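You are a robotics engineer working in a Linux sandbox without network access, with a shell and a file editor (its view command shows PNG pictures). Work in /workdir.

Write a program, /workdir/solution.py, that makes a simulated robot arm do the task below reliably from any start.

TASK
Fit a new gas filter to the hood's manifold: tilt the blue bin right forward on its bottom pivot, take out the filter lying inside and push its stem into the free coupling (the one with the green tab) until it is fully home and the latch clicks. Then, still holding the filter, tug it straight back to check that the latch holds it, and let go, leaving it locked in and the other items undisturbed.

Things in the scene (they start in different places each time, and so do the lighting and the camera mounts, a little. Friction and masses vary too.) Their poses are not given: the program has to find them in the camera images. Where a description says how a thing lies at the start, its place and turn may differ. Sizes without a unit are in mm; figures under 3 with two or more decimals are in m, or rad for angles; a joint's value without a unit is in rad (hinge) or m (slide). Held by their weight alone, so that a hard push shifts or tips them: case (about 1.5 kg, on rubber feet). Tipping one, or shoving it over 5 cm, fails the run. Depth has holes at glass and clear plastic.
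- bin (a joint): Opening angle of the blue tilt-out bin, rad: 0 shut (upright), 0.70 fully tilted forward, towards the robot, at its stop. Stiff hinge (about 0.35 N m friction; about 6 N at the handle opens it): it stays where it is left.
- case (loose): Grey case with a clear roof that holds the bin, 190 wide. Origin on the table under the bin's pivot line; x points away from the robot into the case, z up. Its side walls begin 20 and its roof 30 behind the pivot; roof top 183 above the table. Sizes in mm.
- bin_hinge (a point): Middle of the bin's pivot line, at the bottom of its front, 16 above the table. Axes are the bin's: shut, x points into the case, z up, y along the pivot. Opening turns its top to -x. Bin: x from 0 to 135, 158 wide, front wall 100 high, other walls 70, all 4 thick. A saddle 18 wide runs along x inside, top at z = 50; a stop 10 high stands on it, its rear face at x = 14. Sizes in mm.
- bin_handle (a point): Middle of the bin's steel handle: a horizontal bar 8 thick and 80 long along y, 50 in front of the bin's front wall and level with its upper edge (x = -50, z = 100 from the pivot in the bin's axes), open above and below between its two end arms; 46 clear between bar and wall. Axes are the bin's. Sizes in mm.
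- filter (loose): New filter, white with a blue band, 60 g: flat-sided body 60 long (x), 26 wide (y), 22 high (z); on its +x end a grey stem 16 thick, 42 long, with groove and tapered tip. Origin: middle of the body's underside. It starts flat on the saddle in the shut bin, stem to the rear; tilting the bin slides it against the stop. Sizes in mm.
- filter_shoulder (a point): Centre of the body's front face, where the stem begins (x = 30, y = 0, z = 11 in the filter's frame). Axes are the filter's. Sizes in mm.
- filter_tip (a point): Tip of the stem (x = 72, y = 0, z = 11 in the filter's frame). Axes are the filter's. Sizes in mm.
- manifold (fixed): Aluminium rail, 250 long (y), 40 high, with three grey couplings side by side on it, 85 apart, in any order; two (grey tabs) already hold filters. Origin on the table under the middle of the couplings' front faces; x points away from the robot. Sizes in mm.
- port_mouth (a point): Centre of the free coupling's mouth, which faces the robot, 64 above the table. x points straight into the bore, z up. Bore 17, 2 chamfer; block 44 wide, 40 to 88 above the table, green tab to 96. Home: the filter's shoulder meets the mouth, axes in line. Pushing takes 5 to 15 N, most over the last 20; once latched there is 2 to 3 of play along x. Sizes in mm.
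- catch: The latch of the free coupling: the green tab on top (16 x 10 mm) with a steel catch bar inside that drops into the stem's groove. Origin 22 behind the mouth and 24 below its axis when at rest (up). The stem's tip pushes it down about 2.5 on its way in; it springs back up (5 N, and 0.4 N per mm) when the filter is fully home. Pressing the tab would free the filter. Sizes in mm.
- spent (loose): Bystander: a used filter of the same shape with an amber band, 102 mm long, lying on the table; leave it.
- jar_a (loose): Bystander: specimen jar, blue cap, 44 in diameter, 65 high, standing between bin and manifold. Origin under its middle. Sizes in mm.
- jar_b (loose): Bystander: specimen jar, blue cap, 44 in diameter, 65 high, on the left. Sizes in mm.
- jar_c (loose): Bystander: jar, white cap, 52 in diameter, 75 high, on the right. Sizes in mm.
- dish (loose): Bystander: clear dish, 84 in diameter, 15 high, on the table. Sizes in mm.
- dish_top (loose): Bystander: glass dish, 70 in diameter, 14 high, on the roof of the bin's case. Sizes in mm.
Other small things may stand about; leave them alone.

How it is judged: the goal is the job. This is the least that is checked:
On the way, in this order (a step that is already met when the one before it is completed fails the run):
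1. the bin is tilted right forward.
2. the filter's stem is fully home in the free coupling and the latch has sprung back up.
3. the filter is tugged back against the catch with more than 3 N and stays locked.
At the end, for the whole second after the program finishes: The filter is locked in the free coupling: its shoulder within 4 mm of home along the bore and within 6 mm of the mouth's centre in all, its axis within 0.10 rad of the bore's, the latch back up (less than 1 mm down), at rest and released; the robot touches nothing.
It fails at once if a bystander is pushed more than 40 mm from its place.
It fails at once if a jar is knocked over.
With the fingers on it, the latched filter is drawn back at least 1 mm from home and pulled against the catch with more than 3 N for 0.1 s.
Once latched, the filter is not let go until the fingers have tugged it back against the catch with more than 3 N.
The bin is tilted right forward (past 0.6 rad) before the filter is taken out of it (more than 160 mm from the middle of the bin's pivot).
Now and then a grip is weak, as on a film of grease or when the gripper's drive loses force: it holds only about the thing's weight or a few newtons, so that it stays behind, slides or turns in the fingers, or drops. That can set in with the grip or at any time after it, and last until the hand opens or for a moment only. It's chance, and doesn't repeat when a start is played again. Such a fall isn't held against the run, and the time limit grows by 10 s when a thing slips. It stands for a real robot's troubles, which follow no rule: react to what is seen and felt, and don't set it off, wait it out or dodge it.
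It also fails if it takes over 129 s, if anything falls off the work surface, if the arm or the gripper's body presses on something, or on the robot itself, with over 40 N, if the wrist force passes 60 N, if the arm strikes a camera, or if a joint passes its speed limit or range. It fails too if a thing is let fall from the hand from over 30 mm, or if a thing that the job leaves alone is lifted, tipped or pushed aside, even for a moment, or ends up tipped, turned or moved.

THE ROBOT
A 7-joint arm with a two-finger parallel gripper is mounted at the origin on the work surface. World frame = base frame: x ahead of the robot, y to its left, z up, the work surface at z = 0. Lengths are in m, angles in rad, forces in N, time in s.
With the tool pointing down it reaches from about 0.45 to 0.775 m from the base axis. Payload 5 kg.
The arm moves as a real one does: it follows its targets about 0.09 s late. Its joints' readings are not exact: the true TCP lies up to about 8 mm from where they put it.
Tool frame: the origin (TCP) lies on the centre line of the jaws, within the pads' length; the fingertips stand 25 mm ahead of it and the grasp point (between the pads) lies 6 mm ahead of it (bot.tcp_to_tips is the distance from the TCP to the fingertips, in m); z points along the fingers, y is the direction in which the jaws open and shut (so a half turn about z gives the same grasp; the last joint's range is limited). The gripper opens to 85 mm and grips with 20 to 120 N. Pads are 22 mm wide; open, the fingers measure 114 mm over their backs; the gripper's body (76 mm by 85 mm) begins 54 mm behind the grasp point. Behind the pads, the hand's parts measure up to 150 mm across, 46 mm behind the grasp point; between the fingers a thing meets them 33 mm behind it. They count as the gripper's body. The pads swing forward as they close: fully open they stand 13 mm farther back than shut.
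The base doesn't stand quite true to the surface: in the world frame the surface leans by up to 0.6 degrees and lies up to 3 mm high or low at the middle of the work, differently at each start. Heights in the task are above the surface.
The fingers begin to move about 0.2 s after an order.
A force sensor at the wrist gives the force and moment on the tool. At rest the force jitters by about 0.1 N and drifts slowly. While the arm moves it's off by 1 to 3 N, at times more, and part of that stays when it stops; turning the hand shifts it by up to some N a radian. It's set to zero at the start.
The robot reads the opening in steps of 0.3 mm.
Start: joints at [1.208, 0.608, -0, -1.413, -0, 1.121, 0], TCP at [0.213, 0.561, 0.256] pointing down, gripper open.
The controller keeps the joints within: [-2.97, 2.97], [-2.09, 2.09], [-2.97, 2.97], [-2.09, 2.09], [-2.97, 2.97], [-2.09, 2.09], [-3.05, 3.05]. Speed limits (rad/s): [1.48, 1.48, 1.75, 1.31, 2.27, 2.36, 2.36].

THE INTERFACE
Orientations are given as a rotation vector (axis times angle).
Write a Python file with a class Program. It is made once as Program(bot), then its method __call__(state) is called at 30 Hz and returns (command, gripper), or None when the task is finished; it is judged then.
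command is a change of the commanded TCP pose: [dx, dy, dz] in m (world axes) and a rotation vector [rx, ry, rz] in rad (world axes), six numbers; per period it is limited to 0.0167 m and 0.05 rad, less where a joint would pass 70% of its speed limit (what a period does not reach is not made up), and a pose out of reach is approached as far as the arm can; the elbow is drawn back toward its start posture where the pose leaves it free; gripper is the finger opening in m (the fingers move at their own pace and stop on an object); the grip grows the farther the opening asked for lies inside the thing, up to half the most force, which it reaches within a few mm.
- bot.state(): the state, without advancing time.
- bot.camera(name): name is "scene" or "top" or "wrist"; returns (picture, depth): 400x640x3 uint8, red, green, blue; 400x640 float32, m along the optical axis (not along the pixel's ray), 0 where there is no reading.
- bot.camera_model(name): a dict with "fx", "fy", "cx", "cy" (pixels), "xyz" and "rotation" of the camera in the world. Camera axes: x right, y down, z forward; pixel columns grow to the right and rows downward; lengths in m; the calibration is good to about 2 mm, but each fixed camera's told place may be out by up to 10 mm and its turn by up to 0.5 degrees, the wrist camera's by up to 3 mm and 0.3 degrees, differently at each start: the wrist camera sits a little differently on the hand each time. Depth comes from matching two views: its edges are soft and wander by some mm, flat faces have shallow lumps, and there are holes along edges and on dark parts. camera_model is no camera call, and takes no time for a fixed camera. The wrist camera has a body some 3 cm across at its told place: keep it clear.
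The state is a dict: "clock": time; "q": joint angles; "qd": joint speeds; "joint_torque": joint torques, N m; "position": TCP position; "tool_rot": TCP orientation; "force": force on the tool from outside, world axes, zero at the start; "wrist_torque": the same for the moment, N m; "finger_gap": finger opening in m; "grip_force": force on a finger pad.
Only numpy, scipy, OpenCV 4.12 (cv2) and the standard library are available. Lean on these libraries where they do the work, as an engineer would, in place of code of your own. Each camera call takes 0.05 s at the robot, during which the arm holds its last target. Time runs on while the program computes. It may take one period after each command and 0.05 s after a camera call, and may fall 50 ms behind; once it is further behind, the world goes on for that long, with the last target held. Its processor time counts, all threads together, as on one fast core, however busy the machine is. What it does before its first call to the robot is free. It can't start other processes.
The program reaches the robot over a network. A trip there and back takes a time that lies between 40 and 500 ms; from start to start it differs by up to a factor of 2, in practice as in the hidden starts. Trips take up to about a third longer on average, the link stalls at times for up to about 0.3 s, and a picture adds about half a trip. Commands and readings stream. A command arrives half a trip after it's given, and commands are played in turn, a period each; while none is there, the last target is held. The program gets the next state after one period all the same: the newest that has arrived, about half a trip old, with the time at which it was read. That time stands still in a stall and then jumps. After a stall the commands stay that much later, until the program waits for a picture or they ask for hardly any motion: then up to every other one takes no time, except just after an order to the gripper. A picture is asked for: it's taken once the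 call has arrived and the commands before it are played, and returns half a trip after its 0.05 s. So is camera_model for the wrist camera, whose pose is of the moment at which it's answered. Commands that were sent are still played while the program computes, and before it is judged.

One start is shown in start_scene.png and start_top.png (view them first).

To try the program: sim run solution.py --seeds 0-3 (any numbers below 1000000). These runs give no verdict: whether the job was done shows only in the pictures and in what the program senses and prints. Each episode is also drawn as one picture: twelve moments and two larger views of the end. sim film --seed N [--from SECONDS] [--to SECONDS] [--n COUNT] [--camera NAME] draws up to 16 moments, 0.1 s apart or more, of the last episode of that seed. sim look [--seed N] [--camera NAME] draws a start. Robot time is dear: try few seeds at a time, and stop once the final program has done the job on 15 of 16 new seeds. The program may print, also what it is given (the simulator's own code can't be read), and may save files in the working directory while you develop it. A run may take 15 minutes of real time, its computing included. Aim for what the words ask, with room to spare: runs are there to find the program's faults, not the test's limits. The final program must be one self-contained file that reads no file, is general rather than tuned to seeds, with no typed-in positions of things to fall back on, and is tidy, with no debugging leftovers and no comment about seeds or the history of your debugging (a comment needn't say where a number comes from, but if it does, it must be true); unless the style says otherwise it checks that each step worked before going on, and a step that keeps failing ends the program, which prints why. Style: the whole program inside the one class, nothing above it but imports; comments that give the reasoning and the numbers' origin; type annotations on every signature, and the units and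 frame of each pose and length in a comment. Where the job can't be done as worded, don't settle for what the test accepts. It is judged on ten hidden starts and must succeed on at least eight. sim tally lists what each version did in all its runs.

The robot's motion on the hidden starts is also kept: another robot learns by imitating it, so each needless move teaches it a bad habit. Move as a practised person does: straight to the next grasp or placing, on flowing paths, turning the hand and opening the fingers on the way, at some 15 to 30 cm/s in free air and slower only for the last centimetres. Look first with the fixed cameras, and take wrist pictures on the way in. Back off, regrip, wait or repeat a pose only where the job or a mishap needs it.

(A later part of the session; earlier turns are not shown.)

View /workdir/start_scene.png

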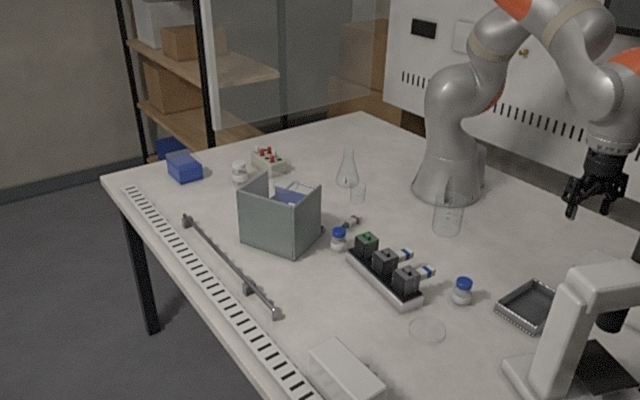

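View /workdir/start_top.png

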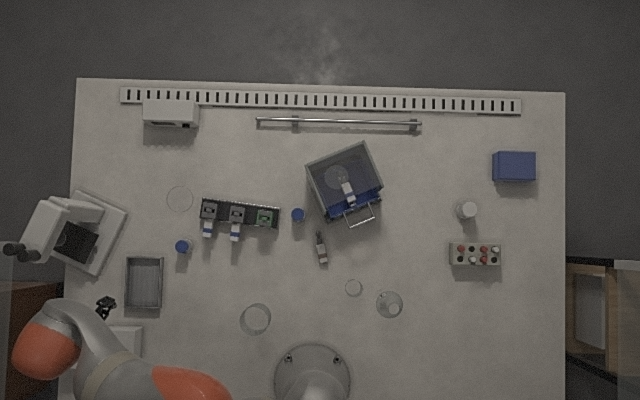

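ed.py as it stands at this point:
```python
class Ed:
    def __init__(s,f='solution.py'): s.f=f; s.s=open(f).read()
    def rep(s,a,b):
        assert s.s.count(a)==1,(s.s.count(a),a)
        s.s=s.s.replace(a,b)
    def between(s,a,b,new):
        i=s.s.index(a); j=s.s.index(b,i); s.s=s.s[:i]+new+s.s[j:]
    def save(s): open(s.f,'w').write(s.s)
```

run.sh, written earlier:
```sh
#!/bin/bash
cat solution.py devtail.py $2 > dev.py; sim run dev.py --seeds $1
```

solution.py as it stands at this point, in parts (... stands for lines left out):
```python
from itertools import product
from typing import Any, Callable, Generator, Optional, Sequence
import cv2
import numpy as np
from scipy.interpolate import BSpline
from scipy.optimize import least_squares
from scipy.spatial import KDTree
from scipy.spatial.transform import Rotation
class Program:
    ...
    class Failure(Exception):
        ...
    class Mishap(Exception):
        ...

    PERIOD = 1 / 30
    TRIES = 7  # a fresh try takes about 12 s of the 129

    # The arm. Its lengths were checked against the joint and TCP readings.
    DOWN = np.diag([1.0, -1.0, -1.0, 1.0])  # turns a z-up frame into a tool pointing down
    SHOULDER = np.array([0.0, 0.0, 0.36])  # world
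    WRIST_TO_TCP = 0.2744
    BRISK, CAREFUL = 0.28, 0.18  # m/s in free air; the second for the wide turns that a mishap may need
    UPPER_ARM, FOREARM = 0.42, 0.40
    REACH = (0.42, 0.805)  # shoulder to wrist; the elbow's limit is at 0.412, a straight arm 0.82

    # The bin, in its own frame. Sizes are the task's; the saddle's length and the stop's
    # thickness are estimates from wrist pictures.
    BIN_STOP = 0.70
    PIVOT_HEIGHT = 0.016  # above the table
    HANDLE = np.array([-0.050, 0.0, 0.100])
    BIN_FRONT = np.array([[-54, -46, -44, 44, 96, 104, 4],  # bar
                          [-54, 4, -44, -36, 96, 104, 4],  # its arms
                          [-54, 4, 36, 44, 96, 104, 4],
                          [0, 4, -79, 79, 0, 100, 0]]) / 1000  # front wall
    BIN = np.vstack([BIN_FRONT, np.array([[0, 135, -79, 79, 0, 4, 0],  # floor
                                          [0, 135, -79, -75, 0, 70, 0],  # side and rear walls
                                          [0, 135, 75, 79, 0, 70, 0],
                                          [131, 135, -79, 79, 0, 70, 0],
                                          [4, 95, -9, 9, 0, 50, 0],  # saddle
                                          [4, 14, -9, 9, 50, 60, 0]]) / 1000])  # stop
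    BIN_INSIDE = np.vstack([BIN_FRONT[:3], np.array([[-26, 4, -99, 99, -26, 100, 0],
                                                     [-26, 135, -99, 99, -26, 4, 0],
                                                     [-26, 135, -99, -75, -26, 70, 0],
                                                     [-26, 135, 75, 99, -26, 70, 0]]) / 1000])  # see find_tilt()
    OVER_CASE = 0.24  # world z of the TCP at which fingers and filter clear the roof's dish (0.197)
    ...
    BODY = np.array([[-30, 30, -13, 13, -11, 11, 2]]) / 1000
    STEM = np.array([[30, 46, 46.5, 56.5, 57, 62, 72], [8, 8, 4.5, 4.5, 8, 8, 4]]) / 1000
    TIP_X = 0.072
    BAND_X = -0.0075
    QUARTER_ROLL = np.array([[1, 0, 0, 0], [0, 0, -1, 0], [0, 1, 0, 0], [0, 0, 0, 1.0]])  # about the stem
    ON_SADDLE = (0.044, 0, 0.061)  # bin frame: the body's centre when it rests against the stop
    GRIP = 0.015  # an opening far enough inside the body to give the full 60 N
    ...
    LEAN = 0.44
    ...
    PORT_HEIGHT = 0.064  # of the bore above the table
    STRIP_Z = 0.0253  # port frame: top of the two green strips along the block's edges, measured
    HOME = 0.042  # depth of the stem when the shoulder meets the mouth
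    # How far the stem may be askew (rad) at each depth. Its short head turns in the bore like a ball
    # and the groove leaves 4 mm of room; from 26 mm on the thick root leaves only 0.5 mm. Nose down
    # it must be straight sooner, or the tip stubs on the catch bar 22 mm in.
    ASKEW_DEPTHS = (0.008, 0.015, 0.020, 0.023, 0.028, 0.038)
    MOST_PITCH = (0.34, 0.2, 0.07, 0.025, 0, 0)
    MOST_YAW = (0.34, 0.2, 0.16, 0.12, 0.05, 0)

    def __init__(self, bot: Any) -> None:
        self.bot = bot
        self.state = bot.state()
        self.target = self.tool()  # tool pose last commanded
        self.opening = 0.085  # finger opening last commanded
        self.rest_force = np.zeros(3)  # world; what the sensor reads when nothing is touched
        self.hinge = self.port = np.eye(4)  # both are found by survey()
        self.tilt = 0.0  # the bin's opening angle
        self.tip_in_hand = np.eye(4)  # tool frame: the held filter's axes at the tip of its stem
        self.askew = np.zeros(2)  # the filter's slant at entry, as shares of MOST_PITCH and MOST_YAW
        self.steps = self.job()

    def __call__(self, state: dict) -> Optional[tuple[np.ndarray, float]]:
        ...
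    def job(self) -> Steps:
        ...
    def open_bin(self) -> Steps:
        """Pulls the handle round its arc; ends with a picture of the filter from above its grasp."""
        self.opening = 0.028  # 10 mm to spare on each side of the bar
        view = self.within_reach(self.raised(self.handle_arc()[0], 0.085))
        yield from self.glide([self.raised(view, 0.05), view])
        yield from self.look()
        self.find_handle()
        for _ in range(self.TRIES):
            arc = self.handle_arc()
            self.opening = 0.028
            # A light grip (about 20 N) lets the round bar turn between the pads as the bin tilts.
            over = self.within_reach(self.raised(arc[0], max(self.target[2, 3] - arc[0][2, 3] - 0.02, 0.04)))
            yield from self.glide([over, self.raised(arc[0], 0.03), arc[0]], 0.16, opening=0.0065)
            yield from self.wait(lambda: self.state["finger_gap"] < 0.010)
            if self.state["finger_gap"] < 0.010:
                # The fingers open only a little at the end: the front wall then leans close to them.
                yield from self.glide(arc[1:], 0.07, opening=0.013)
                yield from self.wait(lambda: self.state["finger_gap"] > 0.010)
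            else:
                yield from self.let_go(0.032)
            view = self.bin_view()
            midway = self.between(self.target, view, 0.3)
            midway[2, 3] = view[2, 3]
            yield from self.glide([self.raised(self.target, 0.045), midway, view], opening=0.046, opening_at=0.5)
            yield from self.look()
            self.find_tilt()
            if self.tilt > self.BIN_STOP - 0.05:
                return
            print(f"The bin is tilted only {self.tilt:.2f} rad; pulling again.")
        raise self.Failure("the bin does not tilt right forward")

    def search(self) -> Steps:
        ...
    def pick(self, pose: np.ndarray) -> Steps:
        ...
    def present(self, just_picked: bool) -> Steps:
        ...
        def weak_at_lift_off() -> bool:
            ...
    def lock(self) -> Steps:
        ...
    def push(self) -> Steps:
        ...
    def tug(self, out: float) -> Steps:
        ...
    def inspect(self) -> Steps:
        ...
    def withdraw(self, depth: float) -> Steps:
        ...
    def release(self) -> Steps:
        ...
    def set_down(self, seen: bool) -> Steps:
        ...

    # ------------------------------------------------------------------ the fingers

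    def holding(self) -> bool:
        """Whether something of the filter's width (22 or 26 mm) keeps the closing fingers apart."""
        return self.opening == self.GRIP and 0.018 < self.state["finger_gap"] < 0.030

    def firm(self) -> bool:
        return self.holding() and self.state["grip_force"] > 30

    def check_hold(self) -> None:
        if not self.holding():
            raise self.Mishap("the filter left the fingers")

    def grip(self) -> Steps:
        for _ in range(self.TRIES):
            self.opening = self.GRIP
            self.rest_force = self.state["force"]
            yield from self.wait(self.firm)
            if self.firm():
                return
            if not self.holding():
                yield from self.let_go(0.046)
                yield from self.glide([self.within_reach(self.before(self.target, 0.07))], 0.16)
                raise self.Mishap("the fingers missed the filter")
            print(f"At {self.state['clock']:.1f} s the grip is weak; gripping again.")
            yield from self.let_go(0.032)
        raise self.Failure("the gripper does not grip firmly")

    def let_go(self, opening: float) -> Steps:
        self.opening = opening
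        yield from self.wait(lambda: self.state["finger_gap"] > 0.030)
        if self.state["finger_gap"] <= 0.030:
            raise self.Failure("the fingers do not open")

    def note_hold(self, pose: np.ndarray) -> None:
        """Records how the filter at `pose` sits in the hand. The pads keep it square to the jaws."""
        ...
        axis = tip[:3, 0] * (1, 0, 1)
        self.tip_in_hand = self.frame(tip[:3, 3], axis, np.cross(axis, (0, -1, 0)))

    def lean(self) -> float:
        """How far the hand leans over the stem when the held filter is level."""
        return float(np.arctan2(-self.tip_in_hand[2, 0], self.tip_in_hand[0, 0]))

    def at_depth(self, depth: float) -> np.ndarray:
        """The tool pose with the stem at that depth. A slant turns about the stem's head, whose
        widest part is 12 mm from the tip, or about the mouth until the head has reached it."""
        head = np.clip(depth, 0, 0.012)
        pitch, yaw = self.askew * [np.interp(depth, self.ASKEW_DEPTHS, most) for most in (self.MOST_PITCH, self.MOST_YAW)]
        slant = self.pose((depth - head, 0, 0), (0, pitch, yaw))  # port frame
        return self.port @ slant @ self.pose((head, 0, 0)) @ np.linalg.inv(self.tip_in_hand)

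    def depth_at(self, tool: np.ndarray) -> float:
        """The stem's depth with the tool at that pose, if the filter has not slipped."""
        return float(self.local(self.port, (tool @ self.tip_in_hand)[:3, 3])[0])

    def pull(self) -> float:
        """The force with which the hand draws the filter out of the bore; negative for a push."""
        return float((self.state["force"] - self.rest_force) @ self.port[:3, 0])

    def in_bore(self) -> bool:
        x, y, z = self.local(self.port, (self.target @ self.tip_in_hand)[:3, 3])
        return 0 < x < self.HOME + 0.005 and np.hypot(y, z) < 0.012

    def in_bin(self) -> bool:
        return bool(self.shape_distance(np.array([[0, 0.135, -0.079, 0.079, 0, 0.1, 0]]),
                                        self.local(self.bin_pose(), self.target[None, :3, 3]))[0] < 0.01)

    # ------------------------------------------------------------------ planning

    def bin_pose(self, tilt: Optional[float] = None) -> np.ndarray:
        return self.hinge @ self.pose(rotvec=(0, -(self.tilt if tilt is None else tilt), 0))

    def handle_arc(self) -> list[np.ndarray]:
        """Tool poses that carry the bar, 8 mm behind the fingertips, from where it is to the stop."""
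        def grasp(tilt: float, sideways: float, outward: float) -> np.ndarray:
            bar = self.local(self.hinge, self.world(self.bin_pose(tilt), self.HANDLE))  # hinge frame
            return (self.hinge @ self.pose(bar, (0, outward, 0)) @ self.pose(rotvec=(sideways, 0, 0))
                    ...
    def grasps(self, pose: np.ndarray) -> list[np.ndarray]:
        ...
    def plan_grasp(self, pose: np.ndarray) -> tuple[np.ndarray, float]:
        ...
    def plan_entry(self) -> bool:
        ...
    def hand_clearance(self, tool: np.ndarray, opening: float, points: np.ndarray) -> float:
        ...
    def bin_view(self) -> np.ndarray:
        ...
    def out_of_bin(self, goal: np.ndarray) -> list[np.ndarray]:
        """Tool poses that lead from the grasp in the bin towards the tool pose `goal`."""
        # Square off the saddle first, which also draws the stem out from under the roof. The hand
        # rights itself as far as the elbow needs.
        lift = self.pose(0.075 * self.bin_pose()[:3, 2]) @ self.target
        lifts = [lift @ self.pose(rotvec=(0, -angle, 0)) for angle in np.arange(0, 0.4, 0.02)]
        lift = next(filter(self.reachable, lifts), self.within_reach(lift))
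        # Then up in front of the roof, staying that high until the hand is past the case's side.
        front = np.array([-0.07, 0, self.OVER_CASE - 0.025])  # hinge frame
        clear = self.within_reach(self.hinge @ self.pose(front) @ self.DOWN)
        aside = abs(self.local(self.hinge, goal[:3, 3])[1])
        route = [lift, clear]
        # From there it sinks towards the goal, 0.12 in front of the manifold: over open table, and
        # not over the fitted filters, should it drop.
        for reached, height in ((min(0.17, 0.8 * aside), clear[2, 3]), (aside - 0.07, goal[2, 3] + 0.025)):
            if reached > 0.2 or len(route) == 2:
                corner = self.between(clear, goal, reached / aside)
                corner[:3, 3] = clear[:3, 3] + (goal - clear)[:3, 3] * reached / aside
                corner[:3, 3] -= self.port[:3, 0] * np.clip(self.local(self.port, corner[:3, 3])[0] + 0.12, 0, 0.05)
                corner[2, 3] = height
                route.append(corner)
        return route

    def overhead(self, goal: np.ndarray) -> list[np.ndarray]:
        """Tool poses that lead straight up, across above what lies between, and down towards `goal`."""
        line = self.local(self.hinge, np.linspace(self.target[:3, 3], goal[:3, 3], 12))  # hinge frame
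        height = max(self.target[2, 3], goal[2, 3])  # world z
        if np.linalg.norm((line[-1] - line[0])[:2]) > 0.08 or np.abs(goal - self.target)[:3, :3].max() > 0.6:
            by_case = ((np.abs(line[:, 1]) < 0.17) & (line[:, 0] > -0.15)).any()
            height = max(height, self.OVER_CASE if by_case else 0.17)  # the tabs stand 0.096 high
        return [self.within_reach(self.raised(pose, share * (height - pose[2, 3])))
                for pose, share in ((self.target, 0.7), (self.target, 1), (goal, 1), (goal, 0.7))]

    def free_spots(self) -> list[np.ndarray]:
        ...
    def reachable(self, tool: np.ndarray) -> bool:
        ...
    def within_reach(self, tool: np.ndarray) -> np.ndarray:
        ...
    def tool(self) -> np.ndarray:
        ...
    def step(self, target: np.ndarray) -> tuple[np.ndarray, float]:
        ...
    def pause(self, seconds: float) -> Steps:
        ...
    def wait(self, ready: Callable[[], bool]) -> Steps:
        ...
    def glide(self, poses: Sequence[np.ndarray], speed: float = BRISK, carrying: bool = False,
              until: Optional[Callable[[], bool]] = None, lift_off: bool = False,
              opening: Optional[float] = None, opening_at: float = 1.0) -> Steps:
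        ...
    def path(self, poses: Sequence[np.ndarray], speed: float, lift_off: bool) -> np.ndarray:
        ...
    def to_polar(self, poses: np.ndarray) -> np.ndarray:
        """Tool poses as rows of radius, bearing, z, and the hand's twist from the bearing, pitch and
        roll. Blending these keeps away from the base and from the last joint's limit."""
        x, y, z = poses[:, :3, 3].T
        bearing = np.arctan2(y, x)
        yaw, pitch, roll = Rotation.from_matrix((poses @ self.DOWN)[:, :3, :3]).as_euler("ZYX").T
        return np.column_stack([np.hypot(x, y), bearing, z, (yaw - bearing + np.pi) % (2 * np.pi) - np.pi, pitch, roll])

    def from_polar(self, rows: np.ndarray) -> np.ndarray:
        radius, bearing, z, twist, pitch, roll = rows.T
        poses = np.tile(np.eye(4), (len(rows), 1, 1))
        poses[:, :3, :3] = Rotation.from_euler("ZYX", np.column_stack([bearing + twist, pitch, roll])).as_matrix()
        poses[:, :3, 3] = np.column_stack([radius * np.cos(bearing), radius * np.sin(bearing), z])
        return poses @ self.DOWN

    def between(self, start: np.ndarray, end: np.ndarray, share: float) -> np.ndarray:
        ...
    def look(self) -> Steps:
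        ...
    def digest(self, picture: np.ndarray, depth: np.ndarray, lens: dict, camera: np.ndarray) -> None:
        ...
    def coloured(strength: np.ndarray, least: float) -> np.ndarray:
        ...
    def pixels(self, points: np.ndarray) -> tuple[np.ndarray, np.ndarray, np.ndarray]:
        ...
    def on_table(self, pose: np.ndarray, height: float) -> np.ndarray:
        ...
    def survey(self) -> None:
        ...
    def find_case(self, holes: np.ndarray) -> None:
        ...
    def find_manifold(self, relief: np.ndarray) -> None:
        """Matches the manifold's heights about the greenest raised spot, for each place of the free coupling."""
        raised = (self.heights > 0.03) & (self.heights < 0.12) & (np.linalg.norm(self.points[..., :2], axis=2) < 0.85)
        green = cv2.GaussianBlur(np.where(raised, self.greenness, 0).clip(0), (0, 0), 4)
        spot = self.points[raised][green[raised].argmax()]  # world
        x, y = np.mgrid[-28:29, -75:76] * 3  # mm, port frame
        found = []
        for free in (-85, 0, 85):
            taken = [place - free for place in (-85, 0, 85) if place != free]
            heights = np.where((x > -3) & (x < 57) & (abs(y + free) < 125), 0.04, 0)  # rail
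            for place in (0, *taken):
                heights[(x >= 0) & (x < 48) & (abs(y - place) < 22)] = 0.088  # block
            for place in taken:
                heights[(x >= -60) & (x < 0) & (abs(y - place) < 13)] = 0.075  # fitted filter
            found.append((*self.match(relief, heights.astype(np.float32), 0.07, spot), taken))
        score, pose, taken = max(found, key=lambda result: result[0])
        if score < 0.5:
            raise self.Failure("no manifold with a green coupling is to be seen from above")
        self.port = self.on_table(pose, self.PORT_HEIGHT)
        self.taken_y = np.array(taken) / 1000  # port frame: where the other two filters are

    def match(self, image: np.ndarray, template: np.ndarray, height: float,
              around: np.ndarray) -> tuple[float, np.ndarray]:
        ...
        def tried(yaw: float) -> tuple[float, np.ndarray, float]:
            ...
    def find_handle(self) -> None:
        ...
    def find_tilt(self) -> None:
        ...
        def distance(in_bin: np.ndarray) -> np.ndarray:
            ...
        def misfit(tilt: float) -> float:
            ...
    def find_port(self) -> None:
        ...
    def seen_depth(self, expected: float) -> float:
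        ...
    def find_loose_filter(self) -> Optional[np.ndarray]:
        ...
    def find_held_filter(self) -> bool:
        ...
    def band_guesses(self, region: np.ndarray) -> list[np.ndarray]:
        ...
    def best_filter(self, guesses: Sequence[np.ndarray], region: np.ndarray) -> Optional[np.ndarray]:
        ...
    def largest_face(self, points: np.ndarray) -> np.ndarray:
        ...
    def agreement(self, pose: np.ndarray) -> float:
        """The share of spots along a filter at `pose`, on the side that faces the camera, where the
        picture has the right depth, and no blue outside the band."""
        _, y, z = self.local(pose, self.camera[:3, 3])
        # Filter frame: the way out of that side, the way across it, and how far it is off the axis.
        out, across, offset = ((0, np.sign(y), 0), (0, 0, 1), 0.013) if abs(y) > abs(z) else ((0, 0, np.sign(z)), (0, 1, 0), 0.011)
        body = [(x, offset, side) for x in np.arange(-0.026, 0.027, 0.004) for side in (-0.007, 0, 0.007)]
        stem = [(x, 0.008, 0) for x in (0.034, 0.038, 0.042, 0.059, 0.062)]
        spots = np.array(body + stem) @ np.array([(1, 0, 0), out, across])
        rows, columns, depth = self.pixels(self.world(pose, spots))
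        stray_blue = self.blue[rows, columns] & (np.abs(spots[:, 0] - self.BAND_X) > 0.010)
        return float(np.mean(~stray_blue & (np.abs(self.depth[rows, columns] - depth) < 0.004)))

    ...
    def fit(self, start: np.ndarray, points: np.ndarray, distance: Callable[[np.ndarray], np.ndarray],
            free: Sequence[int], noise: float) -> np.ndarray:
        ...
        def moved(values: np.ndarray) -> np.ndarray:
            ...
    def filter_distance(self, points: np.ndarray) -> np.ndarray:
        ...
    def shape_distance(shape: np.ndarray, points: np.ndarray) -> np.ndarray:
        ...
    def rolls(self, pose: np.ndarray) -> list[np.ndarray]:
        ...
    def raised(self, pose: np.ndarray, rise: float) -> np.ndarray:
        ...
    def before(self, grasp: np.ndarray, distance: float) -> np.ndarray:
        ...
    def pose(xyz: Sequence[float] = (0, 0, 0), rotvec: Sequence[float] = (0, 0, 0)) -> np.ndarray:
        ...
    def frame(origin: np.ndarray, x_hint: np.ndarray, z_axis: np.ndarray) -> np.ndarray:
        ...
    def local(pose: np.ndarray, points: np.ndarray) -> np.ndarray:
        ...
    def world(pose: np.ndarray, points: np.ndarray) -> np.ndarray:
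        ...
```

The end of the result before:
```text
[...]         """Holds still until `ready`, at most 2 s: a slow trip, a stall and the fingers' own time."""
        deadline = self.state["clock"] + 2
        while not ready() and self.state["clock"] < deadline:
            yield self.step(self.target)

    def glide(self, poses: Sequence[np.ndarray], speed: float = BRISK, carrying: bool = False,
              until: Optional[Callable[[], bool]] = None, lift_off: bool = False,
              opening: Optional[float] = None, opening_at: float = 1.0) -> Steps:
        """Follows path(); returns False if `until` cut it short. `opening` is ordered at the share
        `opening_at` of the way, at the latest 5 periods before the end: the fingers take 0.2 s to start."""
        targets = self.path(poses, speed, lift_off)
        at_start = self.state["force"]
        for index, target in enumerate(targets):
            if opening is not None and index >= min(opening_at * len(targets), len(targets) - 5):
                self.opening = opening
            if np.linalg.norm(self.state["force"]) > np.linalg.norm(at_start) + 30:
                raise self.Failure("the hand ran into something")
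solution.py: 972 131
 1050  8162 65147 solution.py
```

```bash
cd /workdir; python3 - <<'E'
from ed import Ed
e=Ed()
e.between("        route = [lift, clear]\n","    def overhead",'''        stages = [(min(0.17, 0.8 * aside), clear[2, 3])]  # distance from the case's middle, world z
        if aside > 0.27:
            stages.append((aside - 0.07, goal[2, 3] + 0.025))
        # It crosses 0.12 in front of the manifold: should it drop, then onto open table.
        route = [lift, clear]
        for reached, height in stages:
            corner = self.between(clear, goal, reached / aside)
            corner[:3, 3] = clear[:3, 3] + (goal - clear)[:3, 3] * reached / aside
            corner[:3, 3] -= self.port[:3, 0] * np.clip(self.local(self.port, corner[:3, 3])[0] + 0.12, 0, 0.05)
            corner[2, 3] = height
            route.append(corner)
        return route

''')
e.rep('''        out, across, offset = ((0, np.sign(y), 0), (0, 0, 1), 0.013) if abs(y) > abs(z) else ((0, 0, np.sign(z)), (0, 1, 0), 0.011)
''','''        if abs(y) > abs(z):
            out, across, offset = (0, np.sign(y), 0), (0, 0, 1), 0.013
        else:
            out, across, offset = (0, 0, np.sign(z)), (0, 1, 0), 0.011
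''')
e.rep('''    def __init__(self''','''    # Set by survey().
    wrist_lens: dict  # the wrist camera's fx, fy, cx, cy, in pixels
    wrist_mount: np.ndarray  # its pose in the tool frame
    taken_y: np.ndarray  # port frame: y of the two filters already fitted
    tall: np.ndarray  # tops of standing things, as offsets from the port in world axes
    clutter: KDTree  # world x, y of all that is on the table
    # Set by digest(): the last picture's camera and table, and its per-pixel arrays.
    lens: dict
    camera: np.ndarray  # pose
    table: np.ndarray  # a pose in the table's surface, z square to it
    depth: np.ndarray  # along the optical axis
    rays: np.ndarray  # world axes, per m of depth
    points: np.ndarray  # world
    heights: np.ndarray  # above the table; NaN without depth
    greenness: np.ndarray
    green: np.ndarray  # this and the next three are masks
    blue: np.ndarray
    solid: np.ndarray  # not on a step in depth
    beyond_hand: np.ndarray  # farther along the tool's z than the fingertips

    def __init__(self''')
e.rep("    WRIST_TO_TCP = 0.2744\n    BRISK, CAREFUL = 0.28, 0.18  # m/s in free air; the second for the wide turns that a mishap may need\n    UPPER_ARM, FOREARM = 0.42, 0.40\n","    UPPER_ARM, FOREARM, WRIST_TO_TCP = 0.42, 0.40, 0.2744\n")
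e.rep("a straight arm 0.82\n","a straight arm 0.82\n    BRISK, CAREFUL = 0.28, 0.18  # m/s in free air; the second for the wide turns that a mishap may need\n")
e.rep("        self.taken_y = np.array(taken) / 1000  # port frame: where the other two filters are","        self.taken_y = np.array(taken) / 1000")
e.rep('''            # A light grip (about 20 N) lets the round bar turn between the pads as the bin tilts.
            over = self.within_reach(self.raised(arc[0], max(self.target[2, 3] - arc[0][2, 3] - 0.02, 0.04)))
''','''            over = self.within_reach(self.raised(arc[0], max(self.target[2, 3] - arc[0][2, 3] - 0.02, 0.04)))
            # 1.5 mm inside the bar is a light grip (20 N, measured): the bar can turn in it as the bin tilts.
''')
e.rep('''    def in_bore(self) -> bool:
''','''    def in_bore(self) -> bool:
        """Whether the held stem's tip is inside the free coupling."""
''')
e.rep('''    def in_bin(self) -> bool:
''','''    def in_bin(self) -> bool:
        """Whether the TCP is within the bin's outline, or 10 mm of it."""
''')
e.rep('''-> np.ndarray:
        return self.hinge @ self.pose(rotvec=(0, -(self.tilt''','''-> np.ndarray:
        """The bin's pose at that tilt, or at its present one."""
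        return self.hinge @ self.pose(rotvec=(0, -(self.tilt''')
e.rep('''    def firm(self) -> bool:
''','''    def firm(self) -> bool:
        """Whether the filter is held with over half of the full grip."""
''')
e.rep('''    def grip(self) -> Steps:
''','''    def grip(self) -> Steps:
        """Closes on the filter between the fingers, and again if the grip is weak."""
''')
e.rep('''    def let_go(self, opening: float) -> Steps:
''','''    def let_go(self, opening: float) -> Steps:
        """Opens the fingers and waits until they are 2 mm clear of each side of the body."""
''')
e.rep('''    def from_polar(self, rows: np.ndarray) -> np.ndarray:
''','''    def from_polar(self, rows: np.ndarray) -> np.ndarray:
        """The inverse of to_polar()."""
''')
e.save()
E
sed -n '285,420p' solution.py; for s in 35 20 46; do ./run.sh $s | grep -v "picture\|1 run"; done
```

```text
        # How far the way is free once the tip is in the mouth; less is known after a regrip in the bore.
        free = self.HOME + 0.001 if depth < 0 else self.HOME - 0.004
        deadline = self.state["clock"] + 10
        while self.state["clock"] < deadline and self.holding():
            felt = self.depth_at(self.tool())
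            if -self.pull() > 20:  # more than the 15 N that sliding in may take
                return felt > self.HOME - 0.004
            entering = felt < 0.007  # until then the tip may yet strike the block
            wedged = np.linalg.norm(self.state["force"] - self.rest_force) > 30
            if felt > self.HOME + 0.004 or wedged or (entering and not self.firm()):
                break
            limit = felt + 0.004 if entering else max(free, felt + 0.0026)
            inside = 0.012 if self.askew.any() else 0.03  # m/s; slower while the hand has to turn as well
            speed = np.interp(depth, (0.008, 0.014, 0.033, 0.040), (0.009, inside, inside, 0.007))
            depth = max(depth, min(depth + speed * self.PERIOD, limit, self.HOME + 0.005))
            yield self.step(self.at_depth(depth))
        return False

    def tug(self, out: float) -> Steps:
        """Draws back the filter, now `out` short of home; returns whether the catch stopped it."""
        home, depth = self.depth_at(self.tool()) + out, self.depth_at(self.target)
        slack_at = start = self.state["clock"]
        while self.state["clock"] < start + 5 and self.holding():
            felt = self.depth_at(self.tool())
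            if felt < home - 0.006:  # twice the play: the filter or the fingers are sliding
                break
            # 10 N leaves well over 3 N for the catch after the bore's drag (about 2 N, measured);
            # before the play is taken up, only more than any drag (15 N) counts.
            if self.pull() < (10 if felt < home - 0.0015 else 16):
                slack_at = self.state["clock"]
                # The target goes 4.2 mm back (the play and some 12 N), then leads by 1.8 mm at most.
                depth = min(depth, max(depth - 0.012 * self.PERIOD, min(home - 0.0042, felt - 0.0018)))
            elif self.state["clock"] > slack_at + 0.2:
                return True
            yield self.step(self.at_depth(depth))
        return False

    def inspect(self) -> Steps:
        """Takes the load off the filter and returns its stem's depth as seen, or NaN."""
        self.check_hold()
        felt = self.depth_at(self.tool())
        yield from self.glide([self.at_depth(felt)])
        yield from self.look()
        # Two failed tugs slide the fingers back by some 16 mm; a greater depth is a misreading.
        return np.minimum(self.seen_depth(felt), felt + 0.018)

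    def withdraw(self, depth: float) -> Steps:
        """Draws a stem that stuck at `depth` (NaN if unseen) 15 mm clear of the mouth; ends the try."""
        slid = self.depth_at(self.target) - depth
        yield from self.glide([self.at_depth(np.clip(np.nan_to_num(slid), 0, 0.02) - 0.015)], 0.05, carrying=True)
        if abs(slid) < 0.003 and self.firm():
            raise self.Mishap("the stem jammed")
        yield from self.look()
        yield from self.set_down(self.find_held_filter())
        raise self.Mishap("the filter slid in the fingers and was put down")

    def release(self) -> Steps:
        """Eases off the tug, lets go, lifts the hand clear and checks that the filter stayed."""
        # Easing off takes up the play again, so the filter is left close to home.
        yield from self.glide([self.at_depth(self.depth_at(self.tool()) + 0.0024)], opening=0.038)
        yield from self.let_go(0.038)
        yield from self.glide([self.within_reach(self.raised(self.target, 0.06))], 0.2, opening=0.046)
        yield from self.look()
        if not self.seen_depth(self.HOME) > self.HOME - 0.006:  # 3 mm of play, 3 of doubt
            raise self.Mishap("the filter was not home when let go")

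    def set_down(self, seen: bool) -> Steps:
        """Lays a badly held filter on a free patch of table, to be gripped afresh."""
        self.check_hold()
        # Unseen, it is taken to hang from the pads. The hand levels it as far as it can lean; the
        # rest of the droop goes as the hand swings down about the tip, which rests on the table.
        tip = self.tip_in_hand[:3, 3] if seen else np.array([0, 0, 0.095])  # tool frame
        held_lean = self.lean() if seen else -np.pi / 2
        lean = np.clip(held_lean, 0, self.LEAN)
        pads = np.array([0, 0, self.bot.tcp_to_tips - 0.012])  # tool frame: where the filter pivots
        length = np.linalg.norm(tip - pads)
        # The pads' height at the end: the body (up to 13 mm below its axis) is then 4 mm off the
        # table, and the fingertips clear. Unseen, 35 mm suits any hold and is a fall of 25 at most.
        height = max(self.local(self.tip_in_hand, pads)[2] + 0.017, 0.021) if seen else 0.035
        for spot in self.free_spots():
            route = [spot @ self.pose((length * (1 - np.cos(droop)), 0, height + length * np.sin(droop)), (0, lean, 0))
                     @ self.DOWN @ self.pose(-pads) for droop in np.linspace(np.clip(lean - held_lean, 0, np.pi / 2), 0, 4)]
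            if all(map(self.reachable, route)):
                break
        else:
            raise self.Failure("there is no free place to put the filter down")
        yield from self.glide([*self.overhead(route[0]), self.raised(route[0], 0.03), *route], 0.1, carrying=True)
        yield from self.let_go(0.046)
        yield from self.glide([self.raised(self.target, 0.09)], 0.2)

    # ------------------------------------------------------------------ the fingers

    def holding(self) -> bool:
        """Whether something of the filter's width (22 or 26 mm) keeps the closing fingers apart."""
        return self.opening == self.GRIP and 0.018 < self.state["finger_gap"] < 0.030

    def firm(self) -> bool:
        """Whether the filter is held with over half of the full grip."""
        return self.holding() and self.state["grip_force"] > 30

    def check_hold(self) -> None:
        if not self.holding():
            raise self.Mishap("the filter left the fingers")

    def grip(self) -> Steps:
        """Closes on the filter between the fingers, and again if the grip is weak."""
        for _ in range(self.TRIES):
            self.opening = self.GRIP
            self.rest_force = self.state["force"]
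            yield from self.wait(self.firm)
            if self.firm():
                return
            if not self.holding():
                yield from self.let_go(0.046)
                yield from self.glide([self.within_reach(self.before(self.target, 0.07))], 0.16)
                raise self.Mishap("the fingers missed the filter")
            print(f"At {self.state['clock']:.1f} s the grip is weak; gripping again.")
            yield from self.let_go(0.032)
        raise self.Failure("the gripper does not grip firmly")

    def let_go(self, opening: float) -> Steps:
        """Opens the fingers and waits until they are 2 mm clear of each side of the body."""
        self.opening = opening
        yield from self.wait(lambda: self.state["finger_gap"] > 0.030)
        if self.state["finger_gap"] <= 0.030:
            raise self.Failure("the fingers do not open")

    def note_hold(self, pose: np.ndarray) -> None:
        """Records how the filter at `pose` sits in the hand. The pads keep it square to the jaws."""
        tip = np.linalg.inv(self.target) @ pose @ self.pose((self.TIP_X, 0, 0))  # tool frame
        axis = tip[:3, 0] * (1, 0, 1)
        self.tip_in_hand = self.frame(tip[:3, 3], axis, np.cross(axis, (0, -1, 0)))

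    def lean(self) -> float:
        """How far the hand leans over the stem when the held filter is level."""
        return float(np.arctan2(-self.tip_in_hand[2, 0], self.tip_in_hand[0, 0]))
seed 35: ran (26.33 s, 0.34 s of it while the program computed)
  peaks (forces smoothed over 0.04 s; joint_speed as a share of its limit): {'wrist_N': 36.7, 'joint_speed': 0.47}
  printed:
      log 29
      [6.4] hinge [ 0.48 -0.23] d[ -3.   0. -10.]
      [12.0] tilt 0.700 d[-0.9  2.5  0.2] | grasp 0.046 inbin [43.  2. 61.]
      [17.8] hold [ 71.4  -0.  -12.2] 25.2 | port d[ 0.9  2.5 -2.2] -0.3deg | hold [ 71.8  -0.  -12.6] 25.5
      [22.7] push True 41.7 F[-20.  -7.   9.] | tug True 38.4 12N
    Done: the filter is locked in and has held a tug.
      [24.4] seen 40.1 | sag 0.047 z9.9
      q4 -1.994 -0.80 q6 0.43 q7 2.27
seed 20: ran (24.53 s, 0.33 s of it while the program computed)
  peaks (forces smoothed over 0.04 s; joint_speed as a share of its limit): {'wrist_N': 33.53, 'joint_speed': 0.54}
  printed:
      log 30
      [6.1] hinge [ 0.54 -0.21] d[  1.  16. -17.]
      [11.6] tilt 0.699 d[0.2 0.5 0.4] | grasp 0.046 inbin [43. -1. 61.]
      [17.1] hold [ 71.4  -0.  -12.2] 25.2 | port d[ 1.1  1.6 -1.7] -0.4deg | hold [ 71.4   0.2 -11.9] 25.3
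      [22.1] push True 42.5 F[-20.  -7.   1.] | tug True 39.2 13N
    Done: the filter is locked in and has held a tug.
      [22.7] seen 40.9 | sag 0.042 z8.7
      q4 -1.890 -0.75 q6 0.43 q7 1.93
seed 46: ran (24.76 s, 0.33 s of it while the program computed)
  peaks (forces smoothed over 0.04 s; joint_speed as a share of its limit): {'wrist_N': 30.12, 'joint_speed': 0.56}
  printed:
      log 31
      [6.4] hinge [0.59 0.11] d[-10.  11.  -2.]
      [12.1] tilt 0.702 d[ 3.7 -2.2  0.7] | grasp 0.046 inbin [44. -1. 61.] | hold [ 71.4  -0.  -12.2] 25.2
      [17.7] port d[ 6.7 -2.   1.3] 0.0deg | hold [ 70.8  -1.1 -12. ] 25.3
      [22.7] push True 41.4 F[-20.  -2.  -3.] | tug True 38.1 13N
    Done: the filter is locked in and has held a tug.
      [22.7] seen 40.2 | sag 0.040 z8.0
      q4 -1.856 -0.89 q6 0.42 q7 1.40
```

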